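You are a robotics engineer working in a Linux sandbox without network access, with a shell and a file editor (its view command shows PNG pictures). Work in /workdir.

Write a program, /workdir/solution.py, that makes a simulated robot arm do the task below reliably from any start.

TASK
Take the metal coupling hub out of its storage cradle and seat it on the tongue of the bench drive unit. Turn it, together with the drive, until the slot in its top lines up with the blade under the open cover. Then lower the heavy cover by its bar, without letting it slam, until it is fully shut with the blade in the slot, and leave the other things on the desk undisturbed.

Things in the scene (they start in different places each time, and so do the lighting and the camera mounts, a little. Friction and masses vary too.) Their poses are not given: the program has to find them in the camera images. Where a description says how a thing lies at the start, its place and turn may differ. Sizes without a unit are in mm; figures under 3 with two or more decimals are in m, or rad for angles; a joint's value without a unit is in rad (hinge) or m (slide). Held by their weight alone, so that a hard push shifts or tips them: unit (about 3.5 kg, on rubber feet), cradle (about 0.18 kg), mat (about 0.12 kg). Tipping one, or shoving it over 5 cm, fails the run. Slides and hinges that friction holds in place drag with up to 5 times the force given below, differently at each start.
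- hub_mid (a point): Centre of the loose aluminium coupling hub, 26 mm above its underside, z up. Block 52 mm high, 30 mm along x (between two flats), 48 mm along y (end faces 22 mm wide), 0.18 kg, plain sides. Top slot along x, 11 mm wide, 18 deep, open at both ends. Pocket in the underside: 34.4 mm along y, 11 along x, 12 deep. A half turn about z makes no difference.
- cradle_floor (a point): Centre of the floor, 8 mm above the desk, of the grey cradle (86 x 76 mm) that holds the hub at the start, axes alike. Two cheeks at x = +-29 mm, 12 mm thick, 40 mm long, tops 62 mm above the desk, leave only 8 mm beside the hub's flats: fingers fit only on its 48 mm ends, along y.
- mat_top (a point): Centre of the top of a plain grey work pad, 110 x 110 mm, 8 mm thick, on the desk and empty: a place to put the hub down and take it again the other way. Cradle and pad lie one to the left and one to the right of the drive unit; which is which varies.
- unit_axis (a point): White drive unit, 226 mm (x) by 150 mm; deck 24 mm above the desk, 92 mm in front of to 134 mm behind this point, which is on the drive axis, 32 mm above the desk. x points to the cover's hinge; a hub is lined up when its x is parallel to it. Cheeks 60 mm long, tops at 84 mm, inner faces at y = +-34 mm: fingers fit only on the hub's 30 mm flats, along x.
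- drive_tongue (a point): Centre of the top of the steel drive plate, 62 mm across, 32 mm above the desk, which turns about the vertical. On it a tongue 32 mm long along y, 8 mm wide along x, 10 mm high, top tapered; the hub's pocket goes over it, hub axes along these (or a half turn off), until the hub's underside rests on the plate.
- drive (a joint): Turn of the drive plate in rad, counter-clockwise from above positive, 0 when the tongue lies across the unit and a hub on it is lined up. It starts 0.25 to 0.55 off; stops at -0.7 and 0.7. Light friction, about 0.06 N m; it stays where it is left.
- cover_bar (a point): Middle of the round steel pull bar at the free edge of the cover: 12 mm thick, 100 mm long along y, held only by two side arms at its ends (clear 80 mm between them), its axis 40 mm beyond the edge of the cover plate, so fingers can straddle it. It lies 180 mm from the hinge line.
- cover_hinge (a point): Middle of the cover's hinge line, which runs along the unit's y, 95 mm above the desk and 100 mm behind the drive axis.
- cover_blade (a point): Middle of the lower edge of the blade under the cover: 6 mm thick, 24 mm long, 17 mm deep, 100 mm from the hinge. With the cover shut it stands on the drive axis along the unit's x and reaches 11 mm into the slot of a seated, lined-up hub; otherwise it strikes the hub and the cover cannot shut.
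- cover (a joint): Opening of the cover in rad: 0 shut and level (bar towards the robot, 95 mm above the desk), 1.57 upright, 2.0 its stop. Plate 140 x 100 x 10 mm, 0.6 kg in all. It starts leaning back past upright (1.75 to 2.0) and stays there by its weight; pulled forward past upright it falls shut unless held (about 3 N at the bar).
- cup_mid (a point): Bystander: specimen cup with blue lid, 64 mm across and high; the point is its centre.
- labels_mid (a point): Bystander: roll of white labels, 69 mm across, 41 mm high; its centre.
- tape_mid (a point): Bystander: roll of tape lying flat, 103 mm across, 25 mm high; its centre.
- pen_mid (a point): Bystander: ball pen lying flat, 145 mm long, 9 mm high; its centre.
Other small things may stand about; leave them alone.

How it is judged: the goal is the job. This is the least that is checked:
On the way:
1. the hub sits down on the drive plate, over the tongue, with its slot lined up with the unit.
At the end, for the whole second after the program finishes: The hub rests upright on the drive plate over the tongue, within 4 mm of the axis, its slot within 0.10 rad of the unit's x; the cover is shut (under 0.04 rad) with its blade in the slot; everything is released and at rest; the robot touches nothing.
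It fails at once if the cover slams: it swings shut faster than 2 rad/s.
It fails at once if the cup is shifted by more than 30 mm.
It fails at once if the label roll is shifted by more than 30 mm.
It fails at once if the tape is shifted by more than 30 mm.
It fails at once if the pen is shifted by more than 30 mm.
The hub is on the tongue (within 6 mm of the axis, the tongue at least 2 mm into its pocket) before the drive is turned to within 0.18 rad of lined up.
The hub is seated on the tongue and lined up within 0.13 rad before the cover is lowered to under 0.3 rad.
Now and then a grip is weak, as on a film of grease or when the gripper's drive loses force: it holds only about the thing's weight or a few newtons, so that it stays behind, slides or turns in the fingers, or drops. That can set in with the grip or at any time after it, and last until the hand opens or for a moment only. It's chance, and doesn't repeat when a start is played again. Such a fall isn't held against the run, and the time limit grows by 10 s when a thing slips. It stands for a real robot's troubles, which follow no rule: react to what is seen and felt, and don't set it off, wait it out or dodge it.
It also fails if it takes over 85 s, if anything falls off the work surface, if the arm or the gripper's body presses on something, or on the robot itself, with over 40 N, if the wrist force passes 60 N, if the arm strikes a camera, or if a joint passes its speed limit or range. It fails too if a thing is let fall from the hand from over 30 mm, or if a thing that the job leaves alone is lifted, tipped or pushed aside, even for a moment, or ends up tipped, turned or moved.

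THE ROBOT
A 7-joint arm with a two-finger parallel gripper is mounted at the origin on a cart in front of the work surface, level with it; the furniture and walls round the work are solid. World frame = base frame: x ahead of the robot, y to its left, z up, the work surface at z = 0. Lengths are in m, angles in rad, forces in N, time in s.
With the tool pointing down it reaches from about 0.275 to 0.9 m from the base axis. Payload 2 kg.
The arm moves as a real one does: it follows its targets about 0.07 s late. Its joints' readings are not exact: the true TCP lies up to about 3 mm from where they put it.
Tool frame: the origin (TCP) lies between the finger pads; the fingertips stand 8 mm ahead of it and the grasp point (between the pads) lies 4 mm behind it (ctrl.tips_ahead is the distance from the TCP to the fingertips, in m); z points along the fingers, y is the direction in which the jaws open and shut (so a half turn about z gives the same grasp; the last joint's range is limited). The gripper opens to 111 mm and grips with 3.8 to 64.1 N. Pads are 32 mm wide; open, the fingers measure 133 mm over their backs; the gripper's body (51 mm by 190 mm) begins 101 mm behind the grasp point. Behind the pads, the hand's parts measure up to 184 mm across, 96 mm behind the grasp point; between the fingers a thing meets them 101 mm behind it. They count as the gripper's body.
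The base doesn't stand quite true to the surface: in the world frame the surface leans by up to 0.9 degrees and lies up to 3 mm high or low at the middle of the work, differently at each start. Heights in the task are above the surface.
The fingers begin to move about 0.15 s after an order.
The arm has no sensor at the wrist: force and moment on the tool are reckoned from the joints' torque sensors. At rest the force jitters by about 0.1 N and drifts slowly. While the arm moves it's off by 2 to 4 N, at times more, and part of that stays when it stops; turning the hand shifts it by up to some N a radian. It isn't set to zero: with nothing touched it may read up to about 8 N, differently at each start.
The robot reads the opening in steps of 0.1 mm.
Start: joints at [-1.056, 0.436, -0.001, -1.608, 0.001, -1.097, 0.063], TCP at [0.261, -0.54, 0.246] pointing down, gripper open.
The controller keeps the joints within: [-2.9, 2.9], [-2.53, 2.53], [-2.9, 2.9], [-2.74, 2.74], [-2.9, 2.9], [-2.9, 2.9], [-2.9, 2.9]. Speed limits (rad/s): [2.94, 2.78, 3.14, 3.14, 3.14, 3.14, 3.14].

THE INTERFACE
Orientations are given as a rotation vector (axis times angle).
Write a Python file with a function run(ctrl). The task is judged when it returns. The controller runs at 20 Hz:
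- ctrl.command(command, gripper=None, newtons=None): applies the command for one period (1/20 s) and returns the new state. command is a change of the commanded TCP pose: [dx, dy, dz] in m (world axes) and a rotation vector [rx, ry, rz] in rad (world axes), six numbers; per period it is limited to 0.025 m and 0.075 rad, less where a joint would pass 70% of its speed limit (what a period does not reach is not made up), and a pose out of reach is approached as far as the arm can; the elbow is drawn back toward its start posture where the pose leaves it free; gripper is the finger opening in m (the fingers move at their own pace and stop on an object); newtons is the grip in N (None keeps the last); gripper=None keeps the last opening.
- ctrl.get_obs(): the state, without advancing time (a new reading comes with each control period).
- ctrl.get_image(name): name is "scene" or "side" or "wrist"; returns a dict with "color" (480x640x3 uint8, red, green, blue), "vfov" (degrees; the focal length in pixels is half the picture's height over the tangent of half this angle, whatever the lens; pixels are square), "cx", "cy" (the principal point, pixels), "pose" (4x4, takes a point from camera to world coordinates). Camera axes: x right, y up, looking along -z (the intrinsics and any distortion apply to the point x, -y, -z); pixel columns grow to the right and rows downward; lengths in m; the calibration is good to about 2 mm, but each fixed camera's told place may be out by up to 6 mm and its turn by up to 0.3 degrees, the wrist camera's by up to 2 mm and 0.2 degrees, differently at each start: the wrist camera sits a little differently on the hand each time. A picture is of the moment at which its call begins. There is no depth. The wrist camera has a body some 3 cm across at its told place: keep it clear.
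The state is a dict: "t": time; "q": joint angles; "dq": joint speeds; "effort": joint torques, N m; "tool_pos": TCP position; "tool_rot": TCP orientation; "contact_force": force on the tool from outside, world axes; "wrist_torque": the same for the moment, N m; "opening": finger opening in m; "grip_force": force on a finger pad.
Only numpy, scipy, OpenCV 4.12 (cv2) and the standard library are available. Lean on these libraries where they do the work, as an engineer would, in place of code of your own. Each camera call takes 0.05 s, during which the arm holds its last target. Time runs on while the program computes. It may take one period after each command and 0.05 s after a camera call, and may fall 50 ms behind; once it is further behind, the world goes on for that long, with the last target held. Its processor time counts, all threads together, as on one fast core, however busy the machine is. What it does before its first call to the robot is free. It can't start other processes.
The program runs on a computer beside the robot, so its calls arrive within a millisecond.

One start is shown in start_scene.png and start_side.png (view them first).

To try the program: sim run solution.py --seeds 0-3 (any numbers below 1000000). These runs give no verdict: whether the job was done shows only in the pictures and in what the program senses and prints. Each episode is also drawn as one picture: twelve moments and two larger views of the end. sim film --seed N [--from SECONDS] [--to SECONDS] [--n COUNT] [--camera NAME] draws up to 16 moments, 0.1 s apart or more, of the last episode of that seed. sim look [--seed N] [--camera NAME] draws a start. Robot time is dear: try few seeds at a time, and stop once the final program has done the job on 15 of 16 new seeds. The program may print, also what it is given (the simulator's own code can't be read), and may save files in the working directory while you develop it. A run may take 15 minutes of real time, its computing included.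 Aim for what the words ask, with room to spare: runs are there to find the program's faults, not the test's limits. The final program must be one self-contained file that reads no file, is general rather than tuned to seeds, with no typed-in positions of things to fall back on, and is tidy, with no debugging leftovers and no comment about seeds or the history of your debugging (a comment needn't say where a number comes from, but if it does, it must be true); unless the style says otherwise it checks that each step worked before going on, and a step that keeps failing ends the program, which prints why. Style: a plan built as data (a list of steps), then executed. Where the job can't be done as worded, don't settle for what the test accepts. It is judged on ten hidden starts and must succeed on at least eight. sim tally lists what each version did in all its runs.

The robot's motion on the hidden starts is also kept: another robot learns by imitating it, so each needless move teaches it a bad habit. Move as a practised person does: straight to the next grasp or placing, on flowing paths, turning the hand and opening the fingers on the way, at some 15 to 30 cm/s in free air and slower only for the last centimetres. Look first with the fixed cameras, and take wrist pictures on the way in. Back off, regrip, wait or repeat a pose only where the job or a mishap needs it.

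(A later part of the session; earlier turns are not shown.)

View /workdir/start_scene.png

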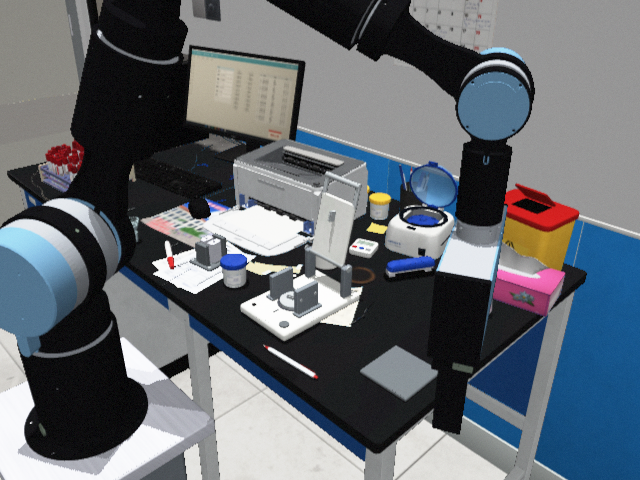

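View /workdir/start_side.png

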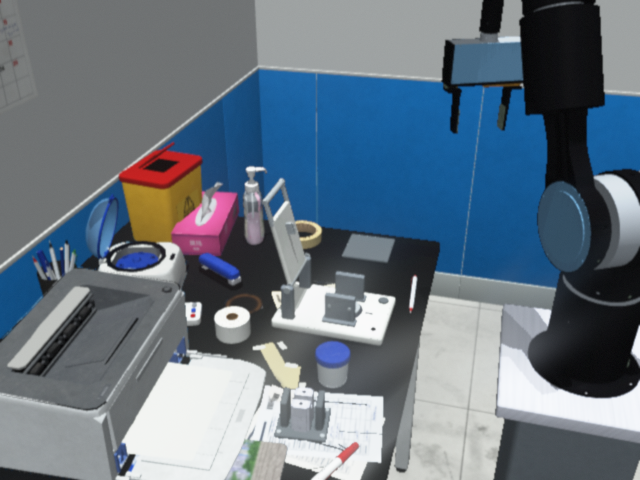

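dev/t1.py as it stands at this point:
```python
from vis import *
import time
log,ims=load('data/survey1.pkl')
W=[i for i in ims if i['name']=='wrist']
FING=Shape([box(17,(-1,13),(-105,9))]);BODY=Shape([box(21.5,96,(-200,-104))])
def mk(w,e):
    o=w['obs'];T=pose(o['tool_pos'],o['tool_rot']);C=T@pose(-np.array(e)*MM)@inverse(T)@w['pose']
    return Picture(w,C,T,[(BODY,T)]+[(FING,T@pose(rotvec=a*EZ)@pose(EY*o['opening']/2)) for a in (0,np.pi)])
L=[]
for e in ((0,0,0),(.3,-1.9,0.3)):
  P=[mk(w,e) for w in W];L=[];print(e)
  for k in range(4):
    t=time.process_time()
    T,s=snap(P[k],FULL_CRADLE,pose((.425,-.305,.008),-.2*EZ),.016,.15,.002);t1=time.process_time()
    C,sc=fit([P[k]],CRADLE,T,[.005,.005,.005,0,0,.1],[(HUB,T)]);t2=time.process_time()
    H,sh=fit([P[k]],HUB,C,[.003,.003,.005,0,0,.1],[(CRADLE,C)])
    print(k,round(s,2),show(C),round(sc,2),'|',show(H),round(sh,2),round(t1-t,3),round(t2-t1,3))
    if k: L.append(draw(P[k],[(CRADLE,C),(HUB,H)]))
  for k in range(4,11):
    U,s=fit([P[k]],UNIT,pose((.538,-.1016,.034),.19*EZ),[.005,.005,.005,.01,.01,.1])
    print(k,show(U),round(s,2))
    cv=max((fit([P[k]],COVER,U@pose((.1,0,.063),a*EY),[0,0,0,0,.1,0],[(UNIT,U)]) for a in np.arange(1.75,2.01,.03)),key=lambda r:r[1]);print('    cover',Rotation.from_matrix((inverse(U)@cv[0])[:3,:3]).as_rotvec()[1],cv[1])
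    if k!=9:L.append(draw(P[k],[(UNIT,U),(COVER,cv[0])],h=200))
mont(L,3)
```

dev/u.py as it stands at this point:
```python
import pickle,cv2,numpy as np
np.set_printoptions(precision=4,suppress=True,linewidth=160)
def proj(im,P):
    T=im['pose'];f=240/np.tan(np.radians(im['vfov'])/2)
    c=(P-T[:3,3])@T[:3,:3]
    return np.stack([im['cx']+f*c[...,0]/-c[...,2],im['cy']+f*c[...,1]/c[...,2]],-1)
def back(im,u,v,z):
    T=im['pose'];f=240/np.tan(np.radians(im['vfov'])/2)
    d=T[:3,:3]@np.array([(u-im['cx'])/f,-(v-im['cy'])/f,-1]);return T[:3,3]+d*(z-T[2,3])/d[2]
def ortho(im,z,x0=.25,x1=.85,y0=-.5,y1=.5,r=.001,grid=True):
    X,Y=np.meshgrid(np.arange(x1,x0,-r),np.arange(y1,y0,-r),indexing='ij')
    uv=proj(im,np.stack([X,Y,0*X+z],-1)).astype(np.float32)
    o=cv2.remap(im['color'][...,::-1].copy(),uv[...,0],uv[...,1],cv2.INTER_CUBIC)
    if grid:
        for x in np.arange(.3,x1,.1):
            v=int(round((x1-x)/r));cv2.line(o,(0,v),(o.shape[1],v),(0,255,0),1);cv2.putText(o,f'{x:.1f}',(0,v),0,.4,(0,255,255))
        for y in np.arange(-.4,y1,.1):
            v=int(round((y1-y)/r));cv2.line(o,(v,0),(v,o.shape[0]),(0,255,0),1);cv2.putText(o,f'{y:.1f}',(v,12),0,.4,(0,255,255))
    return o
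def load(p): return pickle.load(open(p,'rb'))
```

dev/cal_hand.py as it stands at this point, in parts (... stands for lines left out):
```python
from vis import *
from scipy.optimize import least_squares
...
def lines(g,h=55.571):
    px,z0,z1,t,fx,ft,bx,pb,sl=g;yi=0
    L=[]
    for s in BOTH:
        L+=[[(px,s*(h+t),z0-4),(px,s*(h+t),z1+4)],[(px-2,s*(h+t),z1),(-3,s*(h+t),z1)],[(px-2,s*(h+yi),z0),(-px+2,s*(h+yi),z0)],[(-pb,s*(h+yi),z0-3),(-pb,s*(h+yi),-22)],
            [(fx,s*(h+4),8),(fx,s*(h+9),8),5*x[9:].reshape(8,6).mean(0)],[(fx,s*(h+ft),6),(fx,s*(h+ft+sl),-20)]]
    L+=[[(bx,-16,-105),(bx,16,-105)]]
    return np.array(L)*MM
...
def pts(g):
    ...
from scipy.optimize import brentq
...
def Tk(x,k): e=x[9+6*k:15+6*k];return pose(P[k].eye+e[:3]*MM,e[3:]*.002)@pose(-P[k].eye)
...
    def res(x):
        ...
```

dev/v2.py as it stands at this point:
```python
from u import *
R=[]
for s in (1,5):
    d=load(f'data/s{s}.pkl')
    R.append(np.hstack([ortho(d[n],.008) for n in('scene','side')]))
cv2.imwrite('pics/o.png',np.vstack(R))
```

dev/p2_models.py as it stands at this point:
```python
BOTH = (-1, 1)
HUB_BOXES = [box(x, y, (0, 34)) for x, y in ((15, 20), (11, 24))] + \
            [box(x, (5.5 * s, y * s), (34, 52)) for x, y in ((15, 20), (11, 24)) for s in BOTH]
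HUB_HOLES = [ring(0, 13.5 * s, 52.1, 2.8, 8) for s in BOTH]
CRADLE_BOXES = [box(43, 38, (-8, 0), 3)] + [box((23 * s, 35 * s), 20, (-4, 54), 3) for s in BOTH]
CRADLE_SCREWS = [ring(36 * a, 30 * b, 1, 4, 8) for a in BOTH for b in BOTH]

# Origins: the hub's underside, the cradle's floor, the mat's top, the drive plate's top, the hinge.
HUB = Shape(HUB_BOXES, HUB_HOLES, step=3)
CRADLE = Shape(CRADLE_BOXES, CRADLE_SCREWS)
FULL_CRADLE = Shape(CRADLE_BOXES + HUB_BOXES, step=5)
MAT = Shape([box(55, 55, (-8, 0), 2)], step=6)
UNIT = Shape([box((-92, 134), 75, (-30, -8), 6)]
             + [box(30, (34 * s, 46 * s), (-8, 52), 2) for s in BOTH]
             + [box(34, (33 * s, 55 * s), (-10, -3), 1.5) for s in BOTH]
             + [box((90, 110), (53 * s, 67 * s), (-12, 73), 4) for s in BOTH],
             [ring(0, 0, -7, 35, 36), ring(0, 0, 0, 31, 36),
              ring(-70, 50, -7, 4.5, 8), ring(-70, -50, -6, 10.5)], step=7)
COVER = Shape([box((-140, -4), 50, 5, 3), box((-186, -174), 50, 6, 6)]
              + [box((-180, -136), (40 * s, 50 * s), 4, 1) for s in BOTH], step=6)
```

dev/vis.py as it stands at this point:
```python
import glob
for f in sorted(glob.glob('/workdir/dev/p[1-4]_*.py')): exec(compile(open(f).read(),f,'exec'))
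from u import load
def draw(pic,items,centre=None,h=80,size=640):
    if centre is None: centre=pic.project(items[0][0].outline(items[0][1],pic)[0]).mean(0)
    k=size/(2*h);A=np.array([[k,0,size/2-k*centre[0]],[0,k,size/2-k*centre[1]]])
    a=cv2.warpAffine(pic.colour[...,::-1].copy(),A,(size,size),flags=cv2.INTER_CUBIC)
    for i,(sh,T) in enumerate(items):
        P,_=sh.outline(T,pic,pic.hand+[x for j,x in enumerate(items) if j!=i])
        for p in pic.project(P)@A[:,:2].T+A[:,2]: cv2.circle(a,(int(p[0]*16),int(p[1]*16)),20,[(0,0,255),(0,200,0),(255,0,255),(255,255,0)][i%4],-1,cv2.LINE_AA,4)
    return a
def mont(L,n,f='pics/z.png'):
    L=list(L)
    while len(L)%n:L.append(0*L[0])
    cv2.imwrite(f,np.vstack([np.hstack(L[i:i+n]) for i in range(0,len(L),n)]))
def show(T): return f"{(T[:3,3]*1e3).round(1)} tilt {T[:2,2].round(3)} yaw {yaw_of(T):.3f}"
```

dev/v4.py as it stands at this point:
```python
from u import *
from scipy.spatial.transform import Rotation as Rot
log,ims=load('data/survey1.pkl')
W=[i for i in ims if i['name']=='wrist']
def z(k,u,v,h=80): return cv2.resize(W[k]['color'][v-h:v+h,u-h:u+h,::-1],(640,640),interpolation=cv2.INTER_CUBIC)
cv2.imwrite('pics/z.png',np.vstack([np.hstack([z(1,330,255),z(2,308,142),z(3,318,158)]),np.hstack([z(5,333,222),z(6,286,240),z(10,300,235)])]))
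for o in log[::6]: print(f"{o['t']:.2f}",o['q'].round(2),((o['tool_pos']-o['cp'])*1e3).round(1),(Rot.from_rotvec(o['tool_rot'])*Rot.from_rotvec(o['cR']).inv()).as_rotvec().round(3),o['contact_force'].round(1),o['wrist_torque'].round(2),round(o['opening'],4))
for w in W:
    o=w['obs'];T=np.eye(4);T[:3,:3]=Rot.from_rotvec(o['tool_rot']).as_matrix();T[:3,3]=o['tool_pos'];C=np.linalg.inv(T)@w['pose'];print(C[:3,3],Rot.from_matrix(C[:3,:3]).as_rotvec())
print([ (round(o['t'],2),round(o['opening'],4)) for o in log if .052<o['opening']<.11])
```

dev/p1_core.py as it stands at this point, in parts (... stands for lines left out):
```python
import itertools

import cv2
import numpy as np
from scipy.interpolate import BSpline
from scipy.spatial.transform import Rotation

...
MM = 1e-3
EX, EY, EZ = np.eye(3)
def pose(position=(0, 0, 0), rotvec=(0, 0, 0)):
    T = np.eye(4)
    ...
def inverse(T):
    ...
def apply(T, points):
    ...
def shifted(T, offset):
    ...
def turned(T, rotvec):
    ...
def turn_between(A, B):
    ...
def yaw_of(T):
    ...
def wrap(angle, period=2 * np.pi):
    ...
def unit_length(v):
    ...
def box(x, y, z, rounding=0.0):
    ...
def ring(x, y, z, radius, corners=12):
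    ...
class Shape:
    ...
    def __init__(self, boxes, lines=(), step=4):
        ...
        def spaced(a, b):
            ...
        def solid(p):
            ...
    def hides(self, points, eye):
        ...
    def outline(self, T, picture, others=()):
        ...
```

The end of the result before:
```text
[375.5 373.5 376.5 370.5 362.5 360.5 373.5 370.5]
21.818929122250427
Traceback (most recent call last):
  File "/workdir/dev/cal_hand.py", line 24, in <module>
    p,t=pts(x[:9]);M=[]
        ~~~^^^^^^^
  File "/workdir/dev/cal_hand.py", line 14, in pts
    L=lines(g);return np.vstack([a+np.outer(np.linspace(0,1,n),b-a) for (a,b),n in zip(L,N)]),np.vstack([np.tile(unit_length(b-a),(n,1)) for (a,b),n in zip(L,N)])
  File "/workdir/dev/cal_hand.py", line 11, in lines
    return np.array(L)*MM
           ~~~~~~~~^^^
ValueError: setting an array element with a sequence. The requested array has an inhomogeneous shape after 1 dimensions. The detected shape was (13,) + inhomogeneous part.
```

```bash
cd /workdir; python3 - <<'E'
s=open('dev/cal_hand.py').read()
s=s.replace("(h+9),8),5*x[9:].reshape(8,6).mean(0)]","(h+9),8)]")
open('dev/cal_hand.py','w').write(s)
E
python3 dev/cal_hand.py
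```

```text
[375.5 373.5 376.5 370.5 362.5 360.5 373.5 370.5]
21.818929122250427
[ 12.89     6.572  -46.4835   5.1874  15.6084   9.4568  21.8032  13.9472   0.6811] 0.1356438747268534
[ 12.9051   6.5994 -46.5079   5.1717  15.6109   9.452   21.8072  13.9651   0.6871] 0.11917532600109959
[ 12.9476   6.5764 -46.6171   5.1251  15.6106   9.4531  21.8078  13.9579   0.6878] 0.11578567391134156
[ 12.9478   6.5751 -46.6165   5.1252  15.6123   9.4508  21.8076  13.9584   0.687 ] 0.11566294594066534
[ 12.9677   6.5657 -46.679    5.1034  15.6082   9.4557  21.8021  13.9473   0.6891] 0.11287726999531851
[ 12.9702   6.5655 -46.6879   5.0999  15.6075   9.4567  21.8015  13.9464   0.6896] 0.11291697668550119
[[-0.9764  0.8852 -0.3453  1.4283  0.0553 -0.5788]
 [-0.7014 -1.6811 -0.0219 -0.0741  0.1812 -0.953 ]
 [-1.5595  0.1478  0.4391 -0.9334  1.03    1.5943]
 [ 0.3398  0.0831 -0.6076  0.348  -0.2154  0.1826]
 [ 0.8398 -0.1811  1.8599  0.0499 -0.3428 -0.7392]
 [ 1.7621  0.4809  0.9759 -0.1836 -0.1013  1.0544]
 [ 0.1173  0.6634 -1.2869  0.3684 -0.2691  0.1375]
 [ 0.1756 -0.9622 -0.1741 -0.8811 -0.2183 -0.3464]]
```

```bash
cd /workdir; sed -i 's/box((90, 110), (53 \* s, 67 \* s), (-12, 73), 4)/box((90, 110), (52 * s, 64 * s), (-12, 73), 3)/' dev/p2_models.py
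sed -i '$d' dev/p2_models.py; cat >> dev/p2_models.py <<'E'

# The gripper in the tool frame: what it hides, and the edges the wrist camera sees when it is wide open.
FINGER = Shape([box(18, (-0.5, 13), (-105, 9))])
GRIPPER_BODY = Shape([box(23, 96, (-200, -104))])
OPEN_HAND = Shape([], [np.multiply(line, (1, s, 1)) for s in BOTH for line in (
    [(13, 60.7, 2.5), (13, 60.7, -42.5)], [(11, 60.7, -46.7), (-3, 60.7, -46.7)],
    [(11, 55.6, 6.6), (-11, 55.6, 6.6)], [(-14, 55.6, 3.5), (-14, 55.6, -22)],
    [(15.6, 59.6, 8), (15.6, 64.6, 8)], [(15.6, 65, 6), (15.6, 65.7, -20)],
    [(21.8, 0, -105), (21.8, 16, -105)])], step=2)

E
cat > dev/p4_find.py <<'E'

# ---------------------------------------------------------------- finding the parts

def candidates(picture, field, shape, height, yaws, cells):
    """Scores of an upright body by yaw and desk cell; each strip of cells has its own viewpoint."""
    strips = []
    for strip in np.array_split(cells, 2, axis=1):
        middle = strip.mean((0, 1))
        poses = [pose(middle + height * EZ, yaw * EZ) for yaw in yaws]
        scores = scan(picture, field, shape, poses, strip.reshape(-1, 3) - middle)
        strips.append(scores.reshape(-1, *strip.shape[:2]))
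    return np.concatenate(strips, axis=2)


def peaks(scores, count):
    """Indices (pose, row, column) of the best scores that lie at different places."""
    best = scores.max(0)
    rows, columns = np.nonzero(best == cv2.dilate(best, np.ones((3, 3))))
    order = np.argsort(-best[rows, columns])[:count]
    return [(scores[:, i, j].argmax(), i, j) for i, j in zip(rows[order], columns[order])]


def mean_pose(poses):
    return pose(np.mean([T[:3, 3] for T in poses], axis=0),
                Rotation.from_matrix([T[:3, :3] for T in poses]).mean().as_rotvec())


def find_on_desk(views, shape, height, yaws, cells, slack, others=()):
    """Find an upright body in the fixed views, which may disagree by `slack` cells.

    A view is (picture, edge field, its known offset). Returns the pose in each view and the support.
    """
    maps = [candidates(picture, field, shape, height, yaws, cells + offset) for picture, field, offset in views]
    window = np.ones((2 * slack + 1,) * 2)
    agreed = sum(np.array([cv2.dilate(layer, window) for layer in scores]) + 0.1 * scores for scores in maps)
    results = []
    for k, i, j in peaks(agreed, 4):
        near = np.s_[max(i - slack, 0):i + slack + 1, max(j - slack, 0):j + slack + 1]
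        fits = []
        for (picture, _, offset), scores in zip(views, maps):
            cell = cells[near].reshape(-1, 3)[scores[k][near].argmax()]
            fits.append(fit([picture], shape, pose(cell + offset + height * EZ, yaws[k] * EZ),
                            [0.005, 0.005, 0, 0, 0, 0.1], [(s, shifted(T, offset)) for s, T in others], (3, 2, 2)))
        results.append(([T for T, _ in fits], np.mean([support for _, support in fits])))
    return max(results, key=lambda result: result[1])


def cover_pose(unit, angle):
    return unit @ pose((0.100, 0, 0.063), angle * EY)


def cover_angle(unit, cover):
    return turn_between(unit, cover) @ unit[:3, 1]


def survey(pictures):
    """Poses of the unit, cradle and mat and the cover's angle from the fixed cameras, with their support."""
    views = [(picture, picture.edge_field(1.3), np.zeros(3)) for picture in pictures]
    within_reach = grid(0.17, 0.25, 0.007) + 0.53 * EX
    units, unit_support = find_on_desk(views, UNIT, 0.032, np.arange(-0.6, 0.61, 0.075), within_reach, 2)
    unit = mean_pose(units)
    views = [(picture, field, T[:3, 3] - unit[:3, 3]) for (picture, field, _), T in zip(views, units)]

    angles = np.arange(1.7, 2.06, 0.01)
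    scores = sum(scan(picture, field, COVER, [cover_pose(T, a) for a in angles], np.zeros((1, 3)), 200)
                 for (picture, field, _), T in zip(views, units))
    angle = angles[scores.argmax()]

    others = [(UNIT, unit), (COVER, cover_pose(unit, angle))]
    sides = [grid(0.17, 0.17, 0.006) + (0.49, unit[1, 3] + 0.28 * s, 0) for s in BOTH]
    cradles = [find_on_desk(views, FULL_CRADLE, 0.008, np.arange(-8, 8) * np.pi / 16, cells, 1, others)
               for cells in sides]
    mats = [find_on_desk(views, MAT, 0.008, np.arange(-5, 5) * np.pi / 20, cells, 1, others) for cells in sides]
    print('   ',[round(c[1],2) for c in cradles+mats]) #DBG
    cradle, mat = max(zip(cradles, mats[::-1]), key=lambda pair: pair[0][1] + pair[1][1])
    support = {"drive unit": unit_support, "cradle": cradle[1], "mat": mat[1]}
    return unit, angle, mean_pose(cradle[0]), mean_pose(mat[0]), support


DRIVE_ANGLES = np.arange(-0.7, 0.701, 0.01)


def tongue_evidence(picture, unit, others):
    """For each drive angle, the strength of straight lines that run the length of the tongue."""
    x, y = np.meshgrid(np.arange(-7.5, 7.6, 0.5) * MM, np.arange(-14, 14.1, 1) * MM, indexing="ij")
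    rim = apply(unit, ring(0, 0, 6, 17) * MM)
    hidden = [shape.hides(apply(inverse(T), rim), apply(inverse(T), picture.eye))
              for shape, T in [(UNIT, unit), *others, *picture.hand]]
    if np.any(hidden) or not picture.contains(picture.project(rim)).all():
        return np.zeros_like(DRIVE_ANGLES)
    spun = np.exp(1j * DRIVE_ANGLES)[:, None] * (x + 1j * y).ravel()
    points = apply(unit, np.stack([spun.real, spun.imag, np.full(spun.shape, 6 * MM)], axis=-1))
    grey = np.log(picture.sample(picture.project(points)).mean(-1) + 10).reshape(-1, *x.shape)
    across = np.diff(grey, axis=1)
    first, second = across[:, :, :14].mean(2), across[:, :, 15:].mean(2)
    return np.sum(first * second, axis=1)

E
cat > dev/t2.py <<'E'
from vis import *
import time,sys
L=[]
for s in sys.argv[1:]:
    d=load(f'data/s{s}.pkl');t=time.time()
    P=[Picture(d[n],d[n]['pose']) for n in('scene','side')]
    U,a,C,M,sup=survey(P);print(s,show(U),round(a,2),show(C),show(M),np.round(list(sup.values()),2),round(time.time()-t,2))
    for p in P: L.append(draw(p,[(UNIT,U),(COVER,cover_pose(U,a)),(FULL_CRADLE,C),(MAT,M)],h=150,size=500))
mont(L[:16],4)
E
python3 dev/t2.py 0 1 2 3 4 5 6 7
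cat >> dev/t1.py <<'E'
for k in (0,4,5,6,7,8,9,10):
    U,s=fit([P[k]],UNIT,pose((.538,-.1016,.034),.19*EZ),[.005,.005,.005,.01,.01,.1]);t=time.time()
    e=tongue_evidence(P[k],U,[]);print(k,DRIVE_ANGLES[e.argmax()].round(2),e.max().round(3),e[abs(DRIVE_ANGLES-DRIVE_ANGLES[e.argmax()])>.1].max().round(3),time.time()-t)
E
python3 dev/t1.py >/tmp/o; tail -8 /tmp/o;python3 dev/t2.py 0 1 2 3 4 5 6 7 >/dev/null
```

View /workdir/pics/z.png

```text
    [np.float64(0.41), np.float64(0.22), np.float64(0.44), np.float64(0.52)]
0 [ 470.5 -111.    32. ] tilt [ 0. -0.] yaw -0.194 1.82 [ 542.8 -316.9    8. ] tilt [0. 0.] yaw 0.417 [501.3 162.1   8. ] tilt [-0.  0.] yaw -0.533 [0.61 0.41 0.52] 0.45
    [np.float64(0.66), np.float64(0.25), np.float64(0.41), np.float64(0.7)]
1 [ 536.2 -106.7   32. ] tilt [ 0. -0.] yaw 0.180 1.82 [ 423.8 -309.     8. ] tilt [ 0. -0.] yaw -0.239 [436.4 217.6   8. ] tilt [ 0. -0.] yaw -0.057 [0.7  0.66 0.7 ] 0.43
    [np.float64(0.61), np.float64(0.3), np.float64(0.42), np.float64(0.65)]
2 [521.7 -26.1  32. ] tilt [-0. -0.] yaw -0.165 1.85 [ 548.7 -254.     8. ] tilt [-0. -0.] yaw -0.158 [456.3 171.3   8. ] tilt [-0. -0.] yaw -0.595 [0.59 0.61 0.65] 0.42
    [np.float64(0.57), np.float64(0.28), np.float64(0.47), np.float64(0.68)]
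3 [456.6 -78.7  32. ] tilt [-0.  0.] yaw 0.037 1.99 [ 560.3 -281.4    8. ] tilt [-0.  0.] yaw -0.125 [416.8 205.2   8. ] tilt [-0. -0.] yaw -0.253 [0.64 0.57 0.68] 0.4
    [np.float64(0.64), np.float64(0.26), np.float64(0.43), np.float64(0.66)]
4 [547.6 -59.1  32. ] tilt [ 0. -0.] yaw -0.162 1.82 [ 426.2 -245.9    8. ] tilt [-0.  0.] yaw -0.143 [400.3 205.5   8. ] tilt [ 0. -0.] yaw -0.069 [0.62 0.64 0.66] 0.41
    [np.float64(0.24), np.float64(0.6), np.float64(0.64), np.float64(0.47)]
5 [521.7 -67.3  32. ] tilt [ 0. -0.] yaw -0.084 1.92 [381.8 239.6   8. ] tilt [-0.  0.] yaw -0.081 [ 516.8 -280.2    8. ] tilt [-0. -0.] yaw -0.186 [0.62 0.6  0.64] 0.38
    [np.float64(0.27), np.float64(0.62), np.float64(0.75), np.float64(0.48)]
6 [512.1 -48.1  32. ] tilt [ 0. -0.] yaw -0.048 2.04 [517.1 115.9   8. ] tilt [0. 0.] yaw -0.592 [ 457.9 -274.2    8. ] tilt [ 0. -0.] yaw 0.483 [0.66 0.62 0.75] 0.38
    [np.float64(0.65), np.float64(0.3), np.float64(0.55), np.float64(0.79)]
7 [445.9  63.3  32. ] tilt [-0. -0.] yaw -0.121 1.91 [ 542.9 -199.3    8. ] tilt [-0. -0.] yaw 0.420 [457.3 248.9   8. ] tilt [ 0. -0.] yaw 0.084 [0.61 0.65 0.79] 0.44
0 -0.7 0.0 0.0 0.0003228187561035156
4 0.37 0.024 0.0 0.0057103633880615234
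5 0.37 0.142 0.0 0.0057222843170166016
6 0.37 0.154 -0.0 0.005769252777099609
7 0.37 0.01 0.001 0.005742549896240234
8 0.37 0.035 -0.0 0.005957603454589844
9 0.37 0.081 -0.0 0.0057220458984375
10 -0.7 0.0 0.0 0.00029206275939941406
```

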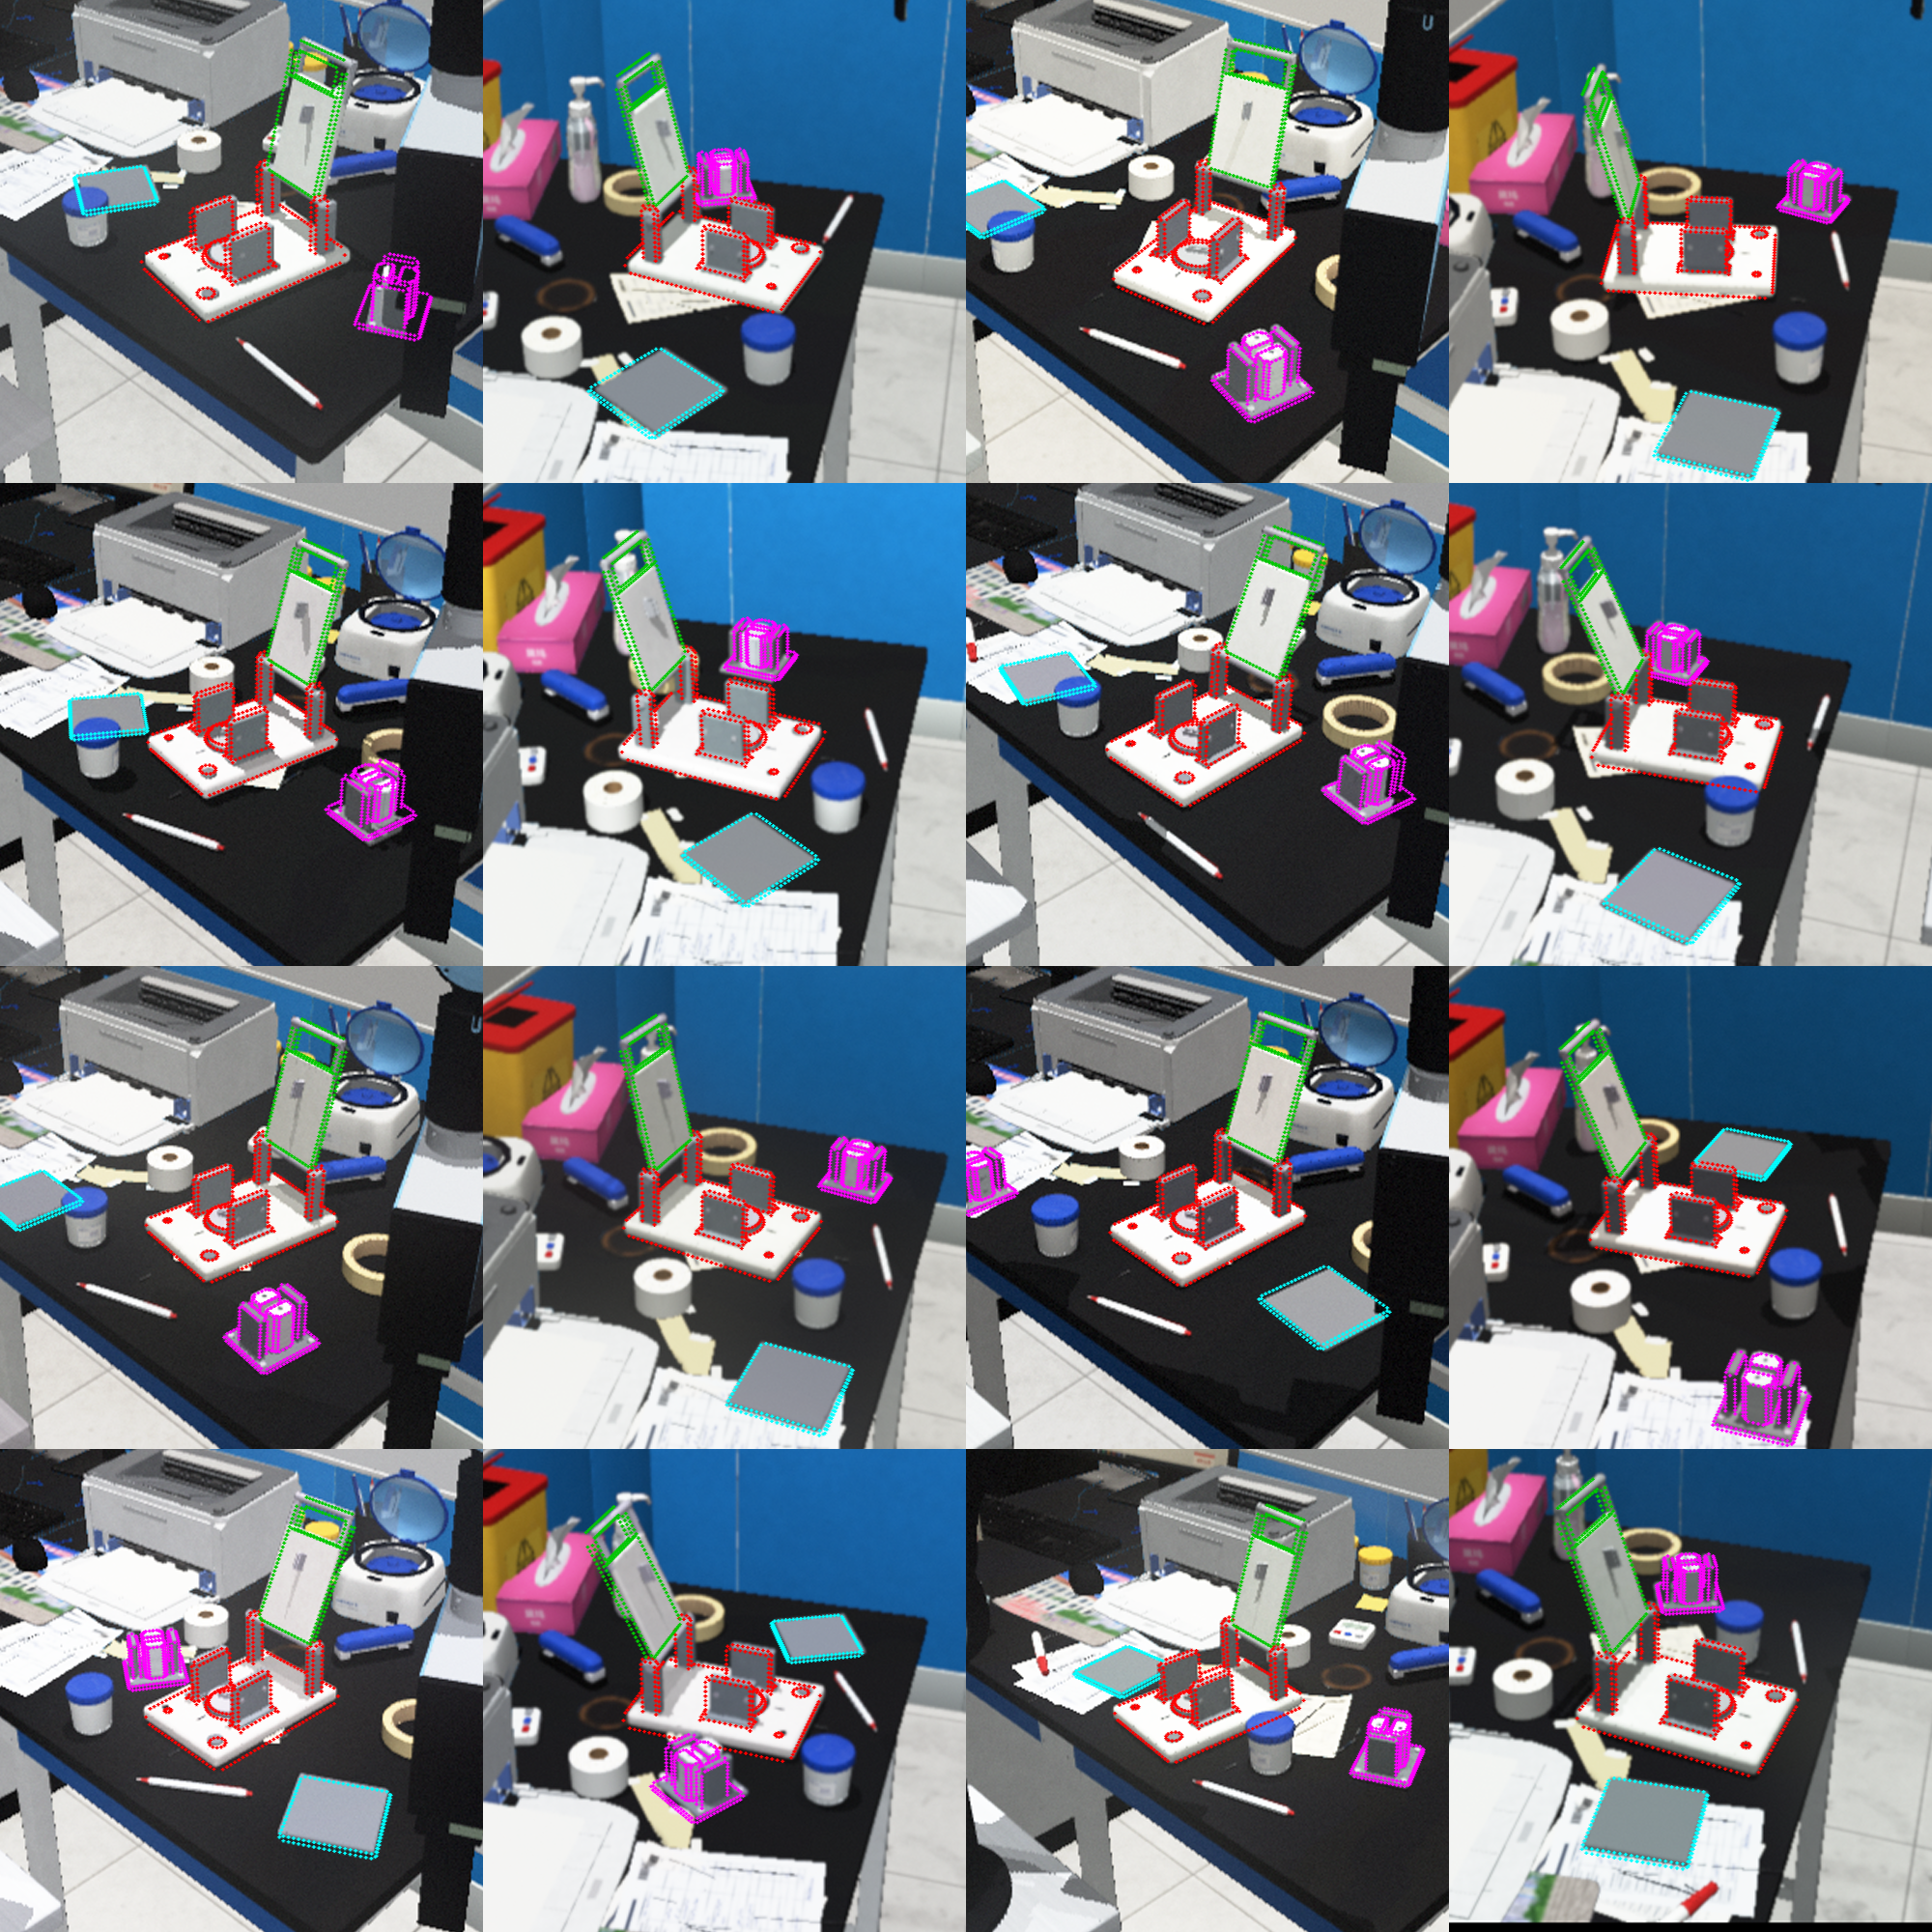

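```bash
cd /workdir; sed -i 's/^from scipy.interpolate import BSpline\n//; /BSpline/d; s/^import itertools/import itertools\nfrom collections import Counter, deque, namedtuple/' dev/p1_core.py
cat > dev/p5_arm.py <<'E'

# ---------------------------------------------------------------- the arm

PERIOD = 0.05
FAST, NEAR, CREEP = 0.27, 0.15, 0.025       # m/s: in free air, close to things, feeling for contact
SPIN = 1.25                                 # rad/s
BLEND = 6                                   # periods over which starts, stops and corners are rounded


class Trouble(Exception):
    """A step did not work."""


class Arm:
    """Flowing motion: a lead pose runs along straight legs and the hand follows its running mean."""

    def __init__(self, ctrl):
        self.ctrl = ctrl
        self.state = ctrl.get_obs()
        self.sent = self.tool
        self.trail = deque([self.sent] * BLEND, maxlen=BLEND)
        self.jaws = self.newtons = None
        self.gripped_width = None
        self.told_mount = self.mount = None

    @property
    def tool(self):
        return pose(self.state["tool_pos"], self.state["tool_rot"])

    @property
    def lead(self):
        return self.trail[-1]

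    @property
    def force(self):
        return np.array(self.state["contact_force"])

    @property
    def opening(self):
        return self.state["opening"]

    def tick(self, lead=None):
        self.trail.append(self.lead if lead is None else lead)
        target = mean_pose(self.trail)
        change = np.r_[target[:3, 3] - self.sent[:3, 3], turn_between(self.sent, target)]
        self.state = self.ctrl.command(change, self.jaws, self.newtons)
        self.sent = target
        if self.gripped_width and self.opening < 0.6 * self.gripped_width:
            self.gripped_width = None
            raise Trouble("it slipped out of the fingers")

    def leg(self, goal, speed=FAST, spin=SPIN):
        """Lead poses, one per period, on the straight way to the goal."""
        start = self.lead
        shift, turn = goal[:3, 3] - start[:3, 3], turn_between(start, goal)
        n = max(1, int(np.ceil(max(np.linalg.norm(shift) / speed, np.linalg.norm(turn) / spin) / PERIOD)))
        return [shifted(turned(start, turn * s), shift * s) for s in np.arange(1, n + 1) / n]

    def move(self, goal, speed=FAST, spin=SPIN):
        """Run the lead to the goal. The hand is still under way, so the next move joins on smoothly."""
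        for lead in self.leg(goal, speed, spin):
            self.tick(lead)

    def coast(self, periods=BLEND):
        for _ in range(periods):
            self.tick()

    def halt(self, at):
        self.trail.extend([at] * BLEND)

    def feel_down(self, leads, newtons=5.0):
        """Follow the lead poses until something bears the hand up; says whether it did."""
        recent = deque([self.force[2]], maxlen=8)
        for lead in leads + leads[-1:] * BLEND:
            self.tick(lead)
            if self.force[2] - np.median(recent) > newtons:
                self.halt(shifted(self.sent, EZ * (self.tool[2, 3] - self.sent[2, 3])))
                return True
            recent.append(self.force[2])
        return False

    def grip(self, width, newtons):
        """Close on a thing of the given width."""
        self.jaws, self.newtons = 0.0, newtons
        for n in range(30):
            before = self.opening
            self.tick()
            if n > 3 and abs(self.opening - before) < 0.3 * MM:
                break
        if abs(self.opening - width) > 3 * MM:
            raise Trouble(f"the fingers closed to {self.opening / MM:.0f} mm instead of {width / MM:.0f}")
        self.gripped_width = width

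    def release(self, opening):
        """Open the fingers, and return as soon as they are parting."""
        self.gripped_width, self.jaws = None, opening
        free = min(self.opening + 4 * MM, opening - MM)
        for _ in range(20):
            if self.opening >= free:
                return
            self.tick()
        raise Trouble("the fingers do not open")

    def calibrate_camera(self):
        """Find how the wrist camera really sits, from its view of the open fingers (arm at rest)."""
        shot = self.ctrl.get_image("wrist")
        self.told_mount = self.mount = inverse(self.tool) @ shot["pose"]
        picture = Picture(shot, self.mount)
        seen, _ = snap(picture, OPEN_HAND, np.eye(4), 3 * MM, 0, 0.5 * MM)
        seen, support = fit([picture], OPEN_HAND, seen, [0.002] * 3 + [0.001] * 3, reaches=(4, 3, 2, 2))
        print('cal', show(seen), support) #DBG
        if support > 0.5:
            self.mount = inverse(seen) @ self.mount

    def picture(self, name="wrist"):
        shot = self.ctrl.get_image(name)
        if name != "wrist":
            return Picture(shot, shot["pose"])
        tool = shot["pose"] @ inverse(self.told_mount)
        fingers = [(FINGER, tool @ pose(rotvec=a * EZ) @ pose(EY * self.opening / 2)) for a in (0, np.pi)]
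        return Picture(shot, tool @ self.mount, tool, [(GRIPPER_BODY, tool), *fingers])

E
cat > dev/p6_job.py <<'E'

# ---------------------------------------------------------------- the job

HUB_LENGTH, HUB_WIDTH, BAR_WIDTH = 0.048, 0.030, 0.012
HUB_GRIP, BAR_GRIP = 45.0, 20.0             # N
GRASP_HEIGHT = 0.032                        # TCP above the hub's underside
CARRY_HEIGHT = 0.140                        # TCP above the desk: the hub clears the unit's cheeks
BAR_RADIUS = 0.180
BAR_DEPTH = 0.010                           # the bar lies this far behind the TCP
DOWNWARD = pose(rotvec=np.pi * EX)


def hub_grasp(hub, quarter_turns=0, lean=0.0):
    """Tool pose on an upright hub: on its ends, or a quarter turn on, on its flats."""
    grip_point = (0, 0.010 * lean, GRASP_HEIGHT + 0.015 * abs(lean))
    return hub @ pose(grip_point, lean * EX) @ pose(rotvec=quarter_turns * np.pi / 2 * EZ) @ DOWNWARD


def at_height(T, z):
    return shifted(T, (z - T[2, 3]) * EZ)


def raised(T, dz):
    return shifted(T, dz * EZ)


def require(condition, complaint):
    if not condition:
        raise Trouble(complaint)


class Job:
    """What is known of the scene, and the steps that act on it."""

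    def __init__(self, ctrl):
        self.arm = Arm(ctrl)
        self.unit = self.cradle = self.mat = self.hub = None
        self.cover = None                   # its angle
        self.held = None                    # the hub's pose in the tool frame
        self.side = None                    # +1 or -1: the way along y from the mat to the unit
        self.tongue = np.zeros_like(DRIVE_ANGLES)

    # ------------------------------------------------------------ looking

    @property
    def drive(self):
        return DRIVE_ANGLES[self.tongue.argmax()]

    def in_view(self, picture):
        """The cover and the hub, as things that may hide others."""
        hub = self.hub if self.held is None else picture.tool @ self.held
        return [(COVER, cover_pose(self.unit, self.cover)), (HUB, hub)]

    def see_held_hub(self, picture):
        jaw_axis = np.abs(self.held[1, :3])
        freedom = np.r_[0.003 - 0.002 * jaw_axis, 0.003 + 0.01 * jaw_axis + 0.01 * EZ]
        hub, support = fit([picture], HUB, picture.tool @ self.held, freedom)
        note('held', picture, HUB, hub, support, inverse(picture.tool) @ hub) #DBG
        require(support > 0.45, "the hub has shifted in the fingers")
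        self.held = inverse(picture.tool) @ hub

    def see_unit(self, pictures, freedom):
        unit, support = fit(pictures, UNIT, self.unit, freedom, self.in_view(pictures[-1]))
        note('unit', pictures[-1], UNIT, unit, support) #DBG
        if support > 0.45:
            self.unit = unit
        return support > 0.45

    def see_drive(self, picture):
        self.unit, _ = snap(picture, UNIT, self.unit, 0.012, 0.045, 0.0015)
        if self.see_unit([picture], [0.005] * 3 + [0.006, 0.006, 0.05]):
            e = tongue_evidence(picture, self.unit, self.in_view(picture)); print('  tongue', DRIVE_ANGLES[e.argmax()].round(2), e.max().round(3)) #DBG
            self.tongue += tongue_evidence(picture, self.unit, self.in_view(picture))

    # ------------------------------------------------------------ travelling

    def travel(self, goal, look=None):
        """Go to a pose at carrying height. A way across the unit passes in front of the open cover."""
        arm, start = self.arm, self.arm.lead
        a, b = (apply(inverse(self.unit), T[:3, 3]) for T in (start, goal))
        for n, y in enumerate(np.array([-0.09, 0.05, 0.09]) * np.sign(b[1] - a[1])):
            if min(a[1], b[1]) < y < max(a[1], b[1]):
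                s = (y - a[1]) / (b[1] - a[1])
                via = a + s * (b - a)
                via[0] = np.clip(via[0], -0.10 if look else -np.inf, -0.03)
                T = turned(start, s * turn_between(start, goal))
                arm.move(shifted(T, apply(self.unit, via) - T[:3, 3]))
                if look and n == 1:
                    look(arm.picture())
        arm.move(goal)

    # ------------------------------------------------------------ steps

    def look_over_desk(self):
        if self.arm.mount is None:
            self.arm.calibrate_camera()
        self.unit, self.cover, self.cradle, self.mat, support = survey([self.arm.picture(n) for n in ("scene", "side")])
        print(show(self.unit), self.cover, show(self.cradle), show(self.mat), support) #DBG
        for name, share in support.items():
            require(share > 0.3, f"the fixed cameras do not show the {name}")
        self.hub = self.cradle
        self.side = -np.sign(apply(inverse(self.unit), self.mat[:3, 3])[1])

    def take_hub_from_cradle(self):
        arm = self.arm
        arm.jaws = HUB_LENGTH + 0.028
        self.travel(at_height(hub_grasp(self.hub), CARRY_HEIGHT + 0.01))
        arm.move(raised(hub_grasp(self.hub), 0.085), 0.2)
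        pictures = [arm.picture()]
        guess, _ = snap(pictures[0], FULL_CRADLE, self.cradle, 0.018, 0.18, 0.002)
        self.cradle, support = fit(pictures, CRADLE, guess, [0.005] * 3 + [0, 0, 0.1], [(HUB, guess)])
        note('cradle', pictures[0], CRADLE, self.cradle, support) #DBG
        require(support > 0.4, "the wrist camera does not show the cradle")
        arm.move(raised(hub_grasp(self.cradle), 0.045), 0.2)
        pictures.append(arm.picture())
        self.hub, support = fit(pictures, HUB, self.cradle, [0.003] * 3 + [0, 0, 0.1], [(CRADLE, self.cradle)])
        note('hub', pictures[1], HUB, self.hub, support) #DBG
        require(support > 0.4, "the wrist camera does not show the hub in the cradle")
        self.close_on_hub(hub_grasp(self.hub), HUB_LENGTH)

    def close_on_hub(self, grasp, width):
        arm = self.arm
        arm.move(grasp, NEAR)
        arm.coast(2)
        arm.grip(width, HUB_GRIP)
        self.held = inverse(grasp) @ self.hub

    def stand_hub_on_mat(self):
        arm = self.arm
        arm.move(at_height(arm.lead, CARRY_HEIGHT))
        yaw = (yaw_of(self.hub) + yaw_of(self.unit)) / 2

        def over_mat(dz):
            return pose(self.mat[:3, 3] + dz * EZ, yaw * EZ) @ inverse(self.held)

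        self.travel(at_height(over_mat(0), CARRY_HEIGHT), self.see_drive)
        arm.move(over_mat(0.075))
        picture = arm.picture()
        self.see_held_hub(picture)
        guess, _ = snap(picture, MAT, self.mat, 0.016, 0.09, 0.002)
        mat, support = fit([picture], MAT, guess, [0.005] * 3 + [0, 0, 0.1], self.in_view(picture))
        note('mat', picture, MAT, mat, support) #DBG
        if support > 0.4:
            self.mat = mat
        arm.move(over_mat(0.008), 0.2)
        require(arm.feel_down(arm.leg(over_mat(-0.012), CREEP)), "the hub did not meet the mat")
        self.hub, self.held = arm.tool @ self.held, None
        print('  placed', show(self.hub)) #DBG
        arm.release(HUB_LENGTH + 0.026)

    def take_hub_by_flats(self):
        arm = self.arm
        lean = -0.3 * np.sign(self.drive) if self.cover < 1.835 else 0.0
        arm.move(hub_grasp(self.hub, 0.8 * self.side, 0.8 * lean))
        picture = arm.picture()
        self.hub, support = fit([picture], HUB, self.hub, [0.003, 0.003, 0.002, 0, 0, 0.1])
        note('hub', picture, HUB, self.hub, support) #DBG
        require(support > 0.4, "the hub does not stand where it was put")
        self.close_on_hub(hub_grasp(self.hub, self.side, lean), HUB_WIDTH)

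    def over_drive(self, dz, angle, offset=(0, 0)):
        """The tool pose that holds the hub dz above the drive plate."""
        return self.unit @ pose(dz * EZ, angle * EZ) @ pose((*offset, 0)) @ inverse(self.held)

    def seat_hub(self):
        arm = self.arm
        arm.move(at_height(arm.lead, CARRY_HEIGHT))
        leads = arm.leg(self.over_drive(0.080, self.drive, (-0.010, 0)))
        for lead in leads[:-2]:
            arm.tick(lead)
        picture = arm.picture()
        self.see_held_hub(picture)
        self.see_drive(picture)
        require(self.tongue.max() > 0.004, "the tongue cannot be made out")
        arm.move(self.over_drive(0.080, self.drive, (-0.005, 0)))
        arm.move(self.over_drive(0.035, self.drive), NEAR)
        picture = arm.picture()
        self.see_held_hub(picture)
        self.see_unit([picture], [0.002] * 3 + [0.002, 0.002, 0.01])
        arm.move(self.over_drive(0.015, self.drive), 0.08)
        arm.feel_down(arm.leg(self.over_drive(-0.006, self.drive), CREEP))
        hub = inverse(self.unit) @ arm.tool @ self.held
        print('  seated', show(hub)) #DBG
        require(hub[2, 3] < 0.004, "the hub stands on the tongue")

    def line_up_hub(self):
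        arm = self.arm
        arm.move(self.turned_to_zero(), spin=0.7)
        arm.coast()
        picture = arm.picture()
        self.see_held_hub(picture)
        self.see_unit([picture], [0.002] * 3 + [0.002, 0.002, 0.01])
        self.hub, self.held = picture.tool @ self.held, None
        print('  lined', show(inverse(self.unit) @ self.hub)) #DBG
        arm.release(HUB_WIDTH + 0.014)

    def turned_to_zero(self):
        hub = self.arm.tool @ self.held
        off = wrap(yaw_of(inverse(self.unit) @ hub), np.pi)
        return turned(hub, -off * self.unit[:3, 2]) @ inverse(hub) @ self.arm.lead

    def bar_grasp(self, angle):
        """Tool pose on the bar. The hand tips forward as the cover comes down, to keep a finger under the bar."""
        tip = np.interp(angle, (0.2, 1.7), (0.3, 0))
        bar = apply(cover_pose(np.eye(4), angle), -BAR_RADIUS * EX)
        return self.unit @ pose(bar, -tip * EY) @ pose(-BAR_DEPTH * EZ, self.side * np.pi / 2 * EZ) @ DOWNWARD

    def see_cover(self, picture, angles):
        scores = scan(picture, picture.edge_field(1.5), COVER, [cover_pose(self.unit, a) for a in angles], np.zeros((1, 3)), 200)
        cover, support = fit([picture], COVER, cover_pose(self.unit, angles[scores.argmax()]), [0, 0, 0, 0, 0.05, 0], [(UNIT, self.unit)])
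        note('cover', picture, COVER, cover, support); print('  angle', cover_angle(self.unit, cover), scores.max()) #DBG
        require(support > 0.3, "the wrist camera does not show the cover")
        self.cover = cover_angle(self.unit, cover)

    def take_bar(self):
        arm = self.arm
        forward = self.unit[:3, 0]
        arm.move(raised(arm.lead, 0.05), 0.2)
        above = raised(self.bar_grasp(self.cover), 0.045)
        arm.move(shifted(above, apply(self.unit, 0.170 * EZ) - above[:3, 3]))
        arm.move(shifted(above, -0.065 * forward))
        arm.move(above)
        self.see_cover(arm.picture(), self.cover + np.arange(-0.09, 0.091, 0.01))
        arm.move(raised(self.bar_grasp(self.cover), 0.03), NEAR)
        arm.move(self.bar_grasp(self.cover), NEAR)
        arm.coast(2)
        arm.grip(BAR_WIDTH, BAR_GRIP)

    def lower_cover(self):
        arm = self.arm
        while self.cover > 0.04:
            self.cover -= np.clip(3 * self.cover, 0.15, 1.0) * PERIOD
            arm.tick(self.bar_grasp(self.cover))
        print('  touch', arm.feel_down([self.bar_grasp(a) for a in np.arange(self.cover, -0.04, -0.12 * PERIOD)], 4.0))
        print('  bar', apply(inverse(self.unit) @ arm.tool, -BAR_DEPTH * EZ)) #DBG

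    def let_go(self):
        arm = self.arm
        arm.release(BAR_WIDTH + 0.016)
        arm.move(arm.lead @ pose(-0.07 * EZ), 0.2)
        arm.coast()
        self.see_cover(arm.picture(), np.arange(-0.02, 0.3, 0.02))


Step = namedtuple("Step", "name action")

PLAN = [
    Step("look over the desk", Job.look_over_desk),
    Step("take the hub from the cradle", Job.take_hub_from_cradle),
    Step("stand the hub on the mat", Job.stand_hub_on_mat),
    Step("take the hub by its flats", Job.take_hub_by_flats),
    Step("seat the hub on the tongue", Job.seat_hub),
    Step("line the hub up", Job.line_up_hub),
    Step("take the cover's bar", Job.take_bar),
    Step("lower the cover", Job.lower_cover),
    Step("let go", Job.let_go),
]


def run(ctrl):
    job = Job(ctrl)
    for step in PLAN:
        print(f"{ctrl.get_obs()['t']:.2f} {step.name}") #DBG
        try:
            step.action(job)
        except Trouble as trouble:
            print(trouble)
            return
E
cat > dev/wrap.py <<'E'

import pickle, time
np.set_printoptions(precision=4,suppress=True,linewidth=160)
NOTES=[]
def show(T): return f"{(T[:3,3]*1e3).round(1)} tilt {T[:2,2].round(3)} yaw {yaw_of(T):.3f}"
def note(name,pic,shape,T,support,alt=None):
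    print('  ',name,show(T if alt is None else alt),'sup',round(float(support),2))
    NOTES.append((name,pic,shape,T,support))
class Rec:
    def __init__(s,c): s.c=c;s.log=[];s.ims=[];s.cp=np.array(c.get_obs()['tool_pos']);s.tips_ahead=c.tips_ahead
    def get_obs(s): return s.c.get_obs()
    def command(s,c,gripper=None,newtons=None):
        if 'FAULT' in globals(): gripper,newtons=FAULT(s,gripper,newtons)
        o=s.c.command(c,gripper,newtons);s.cp=s.cp+c[:3];s.log.append(dict(o,cp=s.cp,g=gripper,cmd=c));return o
    def get_image(s,n):
        o=s.c.get_obs();im=s.c.get_image(n);s.ims.append(dict(im,name=n,obs=o));return im
_run=run
def run(ctrl):
    r=Rec(ctrl)
    try: _run(r)
    finally:
        k=int(abs([i for i in r.ims if i['name']=='scene'][0]['pose'][0,3])*1e7)%1000000
        N=[(n,p.colour,p.project(sh.outline(T,p,p.hand)[0]),s,T,p.matrix,p.eye,p.tool) for n,p,sh,T,s in NOTES]
        pickle.dump((r.log,r.ims,N),open(f'/workdir/data/run_{k}.pkl','wb'));print('key',k)
E
cat > dev/build.sh <<'E'
cd /workdir; cat dev/p[0-9]_*.py | grep -v '#DBG' > solution.py; cat dev/p[0-9]_*.py dev/wrap.py $1 > dev/dbg.py
E
cat > dev/go.sh <<'E'
cd /workdir; sh dev/build.sh $2; sim run dev/dbg.py --seeds $1 | tee /tmp/out.txt; cat /tmp/out.txt >> data/all.txt
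awk '/^seed [0-9]+:/{s=$2;sub(":","",s)} /^ *key /{system("mv data/run_"$2".pkl data/r"s".pkl")}' /tmp/out.txt
E
cat > dev/notes.py <<'E'
from vis import *
import sys
log,ims,N=load(f'data/r{sys.argv[1]}.pkl');L=[]
for n,c,px,s,*_ in N[int(sys.argv[2]) if len(sys.argv)>2 else 0:][:15]:
    a=c[:400,:,::-1].copy()
    for p in px:
        if abs(p).max()<2000: cv2.circle(a,(int(p[0]*16),int(p[1]*16)),10,(0,0,255),-1,cv2.LINE_AA,4)
    cv2.putText(a,f'{n} {s:.2f}',(5,20),0,.7,(0,255,255),2);L.append(a)
mont(L,3)
E
cat > dev/lg.py <<'E'
from u import *
import sys
log=load(f'data/r{sys.argv[1]}.pkl')[0]
for o in log[::int(sys.argv[4]) if len(sys.argv)>4 else 1]:
    if float(sys.argv[2])<=o['t']<=float(sys.argv[3]): print(f"{o['t']:.2f}",(o['tool_pos']*1e3).round(1),((o['tool_pos']-o['cp'])*1e3).round(1),'F',o['contact_force'].round(1),'Mz',o['wrist_torque'][2].round(2),round(o['opening']*1e3,1),round(o['grip_force'],1),'q6',o['q'][5].round(2))
E
sh dev/go.sh 5
```

```text
seed 5: ran (21.83 s, 0.48 s of it while the program computed)
  peaks (forces smoothed over 0.04 s; joint_speed as a share of its limit): {'wrist_N': 38.17, 'joint_speed': 0.33}
  printed:
    0.00 look over the desk
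    cal [1.7 0.4 1. ] tilt [0. 0.] yaw 0.001 0.8762539865134599
        [np.float64(0.24), np.float64(0.6), np.float64(0.64), np.float64(0.51)]
    [521.7 -67.3  32. ] tilt [ 0. -0.] yaw -0.084 1.9100000000000001 [381.8 239.6   8. ] tilt [-0.  0.] yaw -0.082 [ 516.8 -280.2    8. ] tilt [-0. -0.] yaw -0.187 {'drive unit': np.float64(0.6189174319472104), 'cradle': np.float64(0.6029261813485225), 'mat': np.float64(0.6393229428131093)}
    0.63 take the hub from the cradle
       cradle [381.5 242.7   9.8] tilt [ 0. -0.] yaw -0.081 sup 0.89
       hub [383.3 243.3  11.8] tilt [ 0. -0.] yaw -0.091 sup 0.7
    4.88 stand the hub on the mat
       unit [525.1 -64.7  30. ] tilt [-0.    -0.003] yaw -0.073 sup 0.67
      tongue 0.39 0.053
       held [ 0.5 -0.2 33.5] tilt [0.01  0.001] yaw -0.002 sup 0.7
       mat [ 523.3 -282.2    1. ] tilt [-0. -0.] yaw -0.173 sup 0.99
      placed [ 524.9 -282.8    3.5] tilt [-0.004  0.001] yaw -0.087
    8.73 take the hub by its flats
       hub [ 524.8 -282.9    3.5] tilt [-0.004  0.001] yaw -0.094 sup 0.72
    10.58 seat the hub on the tongue
       held [ 1.6 -0.3 32.4] tilt [-0.01 -0.  ] yaw 1.573 sup 0.7
       unit [523.5 -65.8  29.3] tilt [ 0.001 -0.007] yaw -0.072 sup 0.65
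      tongue 0.39 0.088
       held [ 1.7 -0.3 32.3] tilt [-0.012 -0.   ] yaw 1.574 sup 0.7
       unit [524.4 -65.8  30.2] tilt [ 0.001 -0.007] yaw -0.074 sup 0.72
      seated [ 0.1 -0.6  0.8] tilt [ 0.001 -0.001] yaw 0.390
    13.28 line the hub up
       held [ 2.6 -0.4 30.9] tilt [-0.02  0.  ] yaw 1.574 sup 0.74
       unit [524.6 -66.1  30.1] tilt [ 0.    -0.009] yaw -0.074 sup 0.63
      lined [-0.1  0.7  2.7] tilt [ 0.001 -0.007] yaw 0.005
    14.43 take the cover's bar
       cover [624.3 -74.   93. ] tilt [ 0.943 -0.067] yaw 3.042 sup 0.47
      angle 1.9023399849245404 0.37997136
    16.73 lower the cover
      touch True
      bar [-0.0794  0.0002  0.0631]
    19.58 let go
       cover [624.3 -74.   93. ] tilt [ 0.01 -0.01] yaw -0.074 sup 0.55
      angle 0.009270681897448514 0.4400065
    key 403912
seed 5 drawn, picture: /workdir/pics/film_10_5.png
1 run
```

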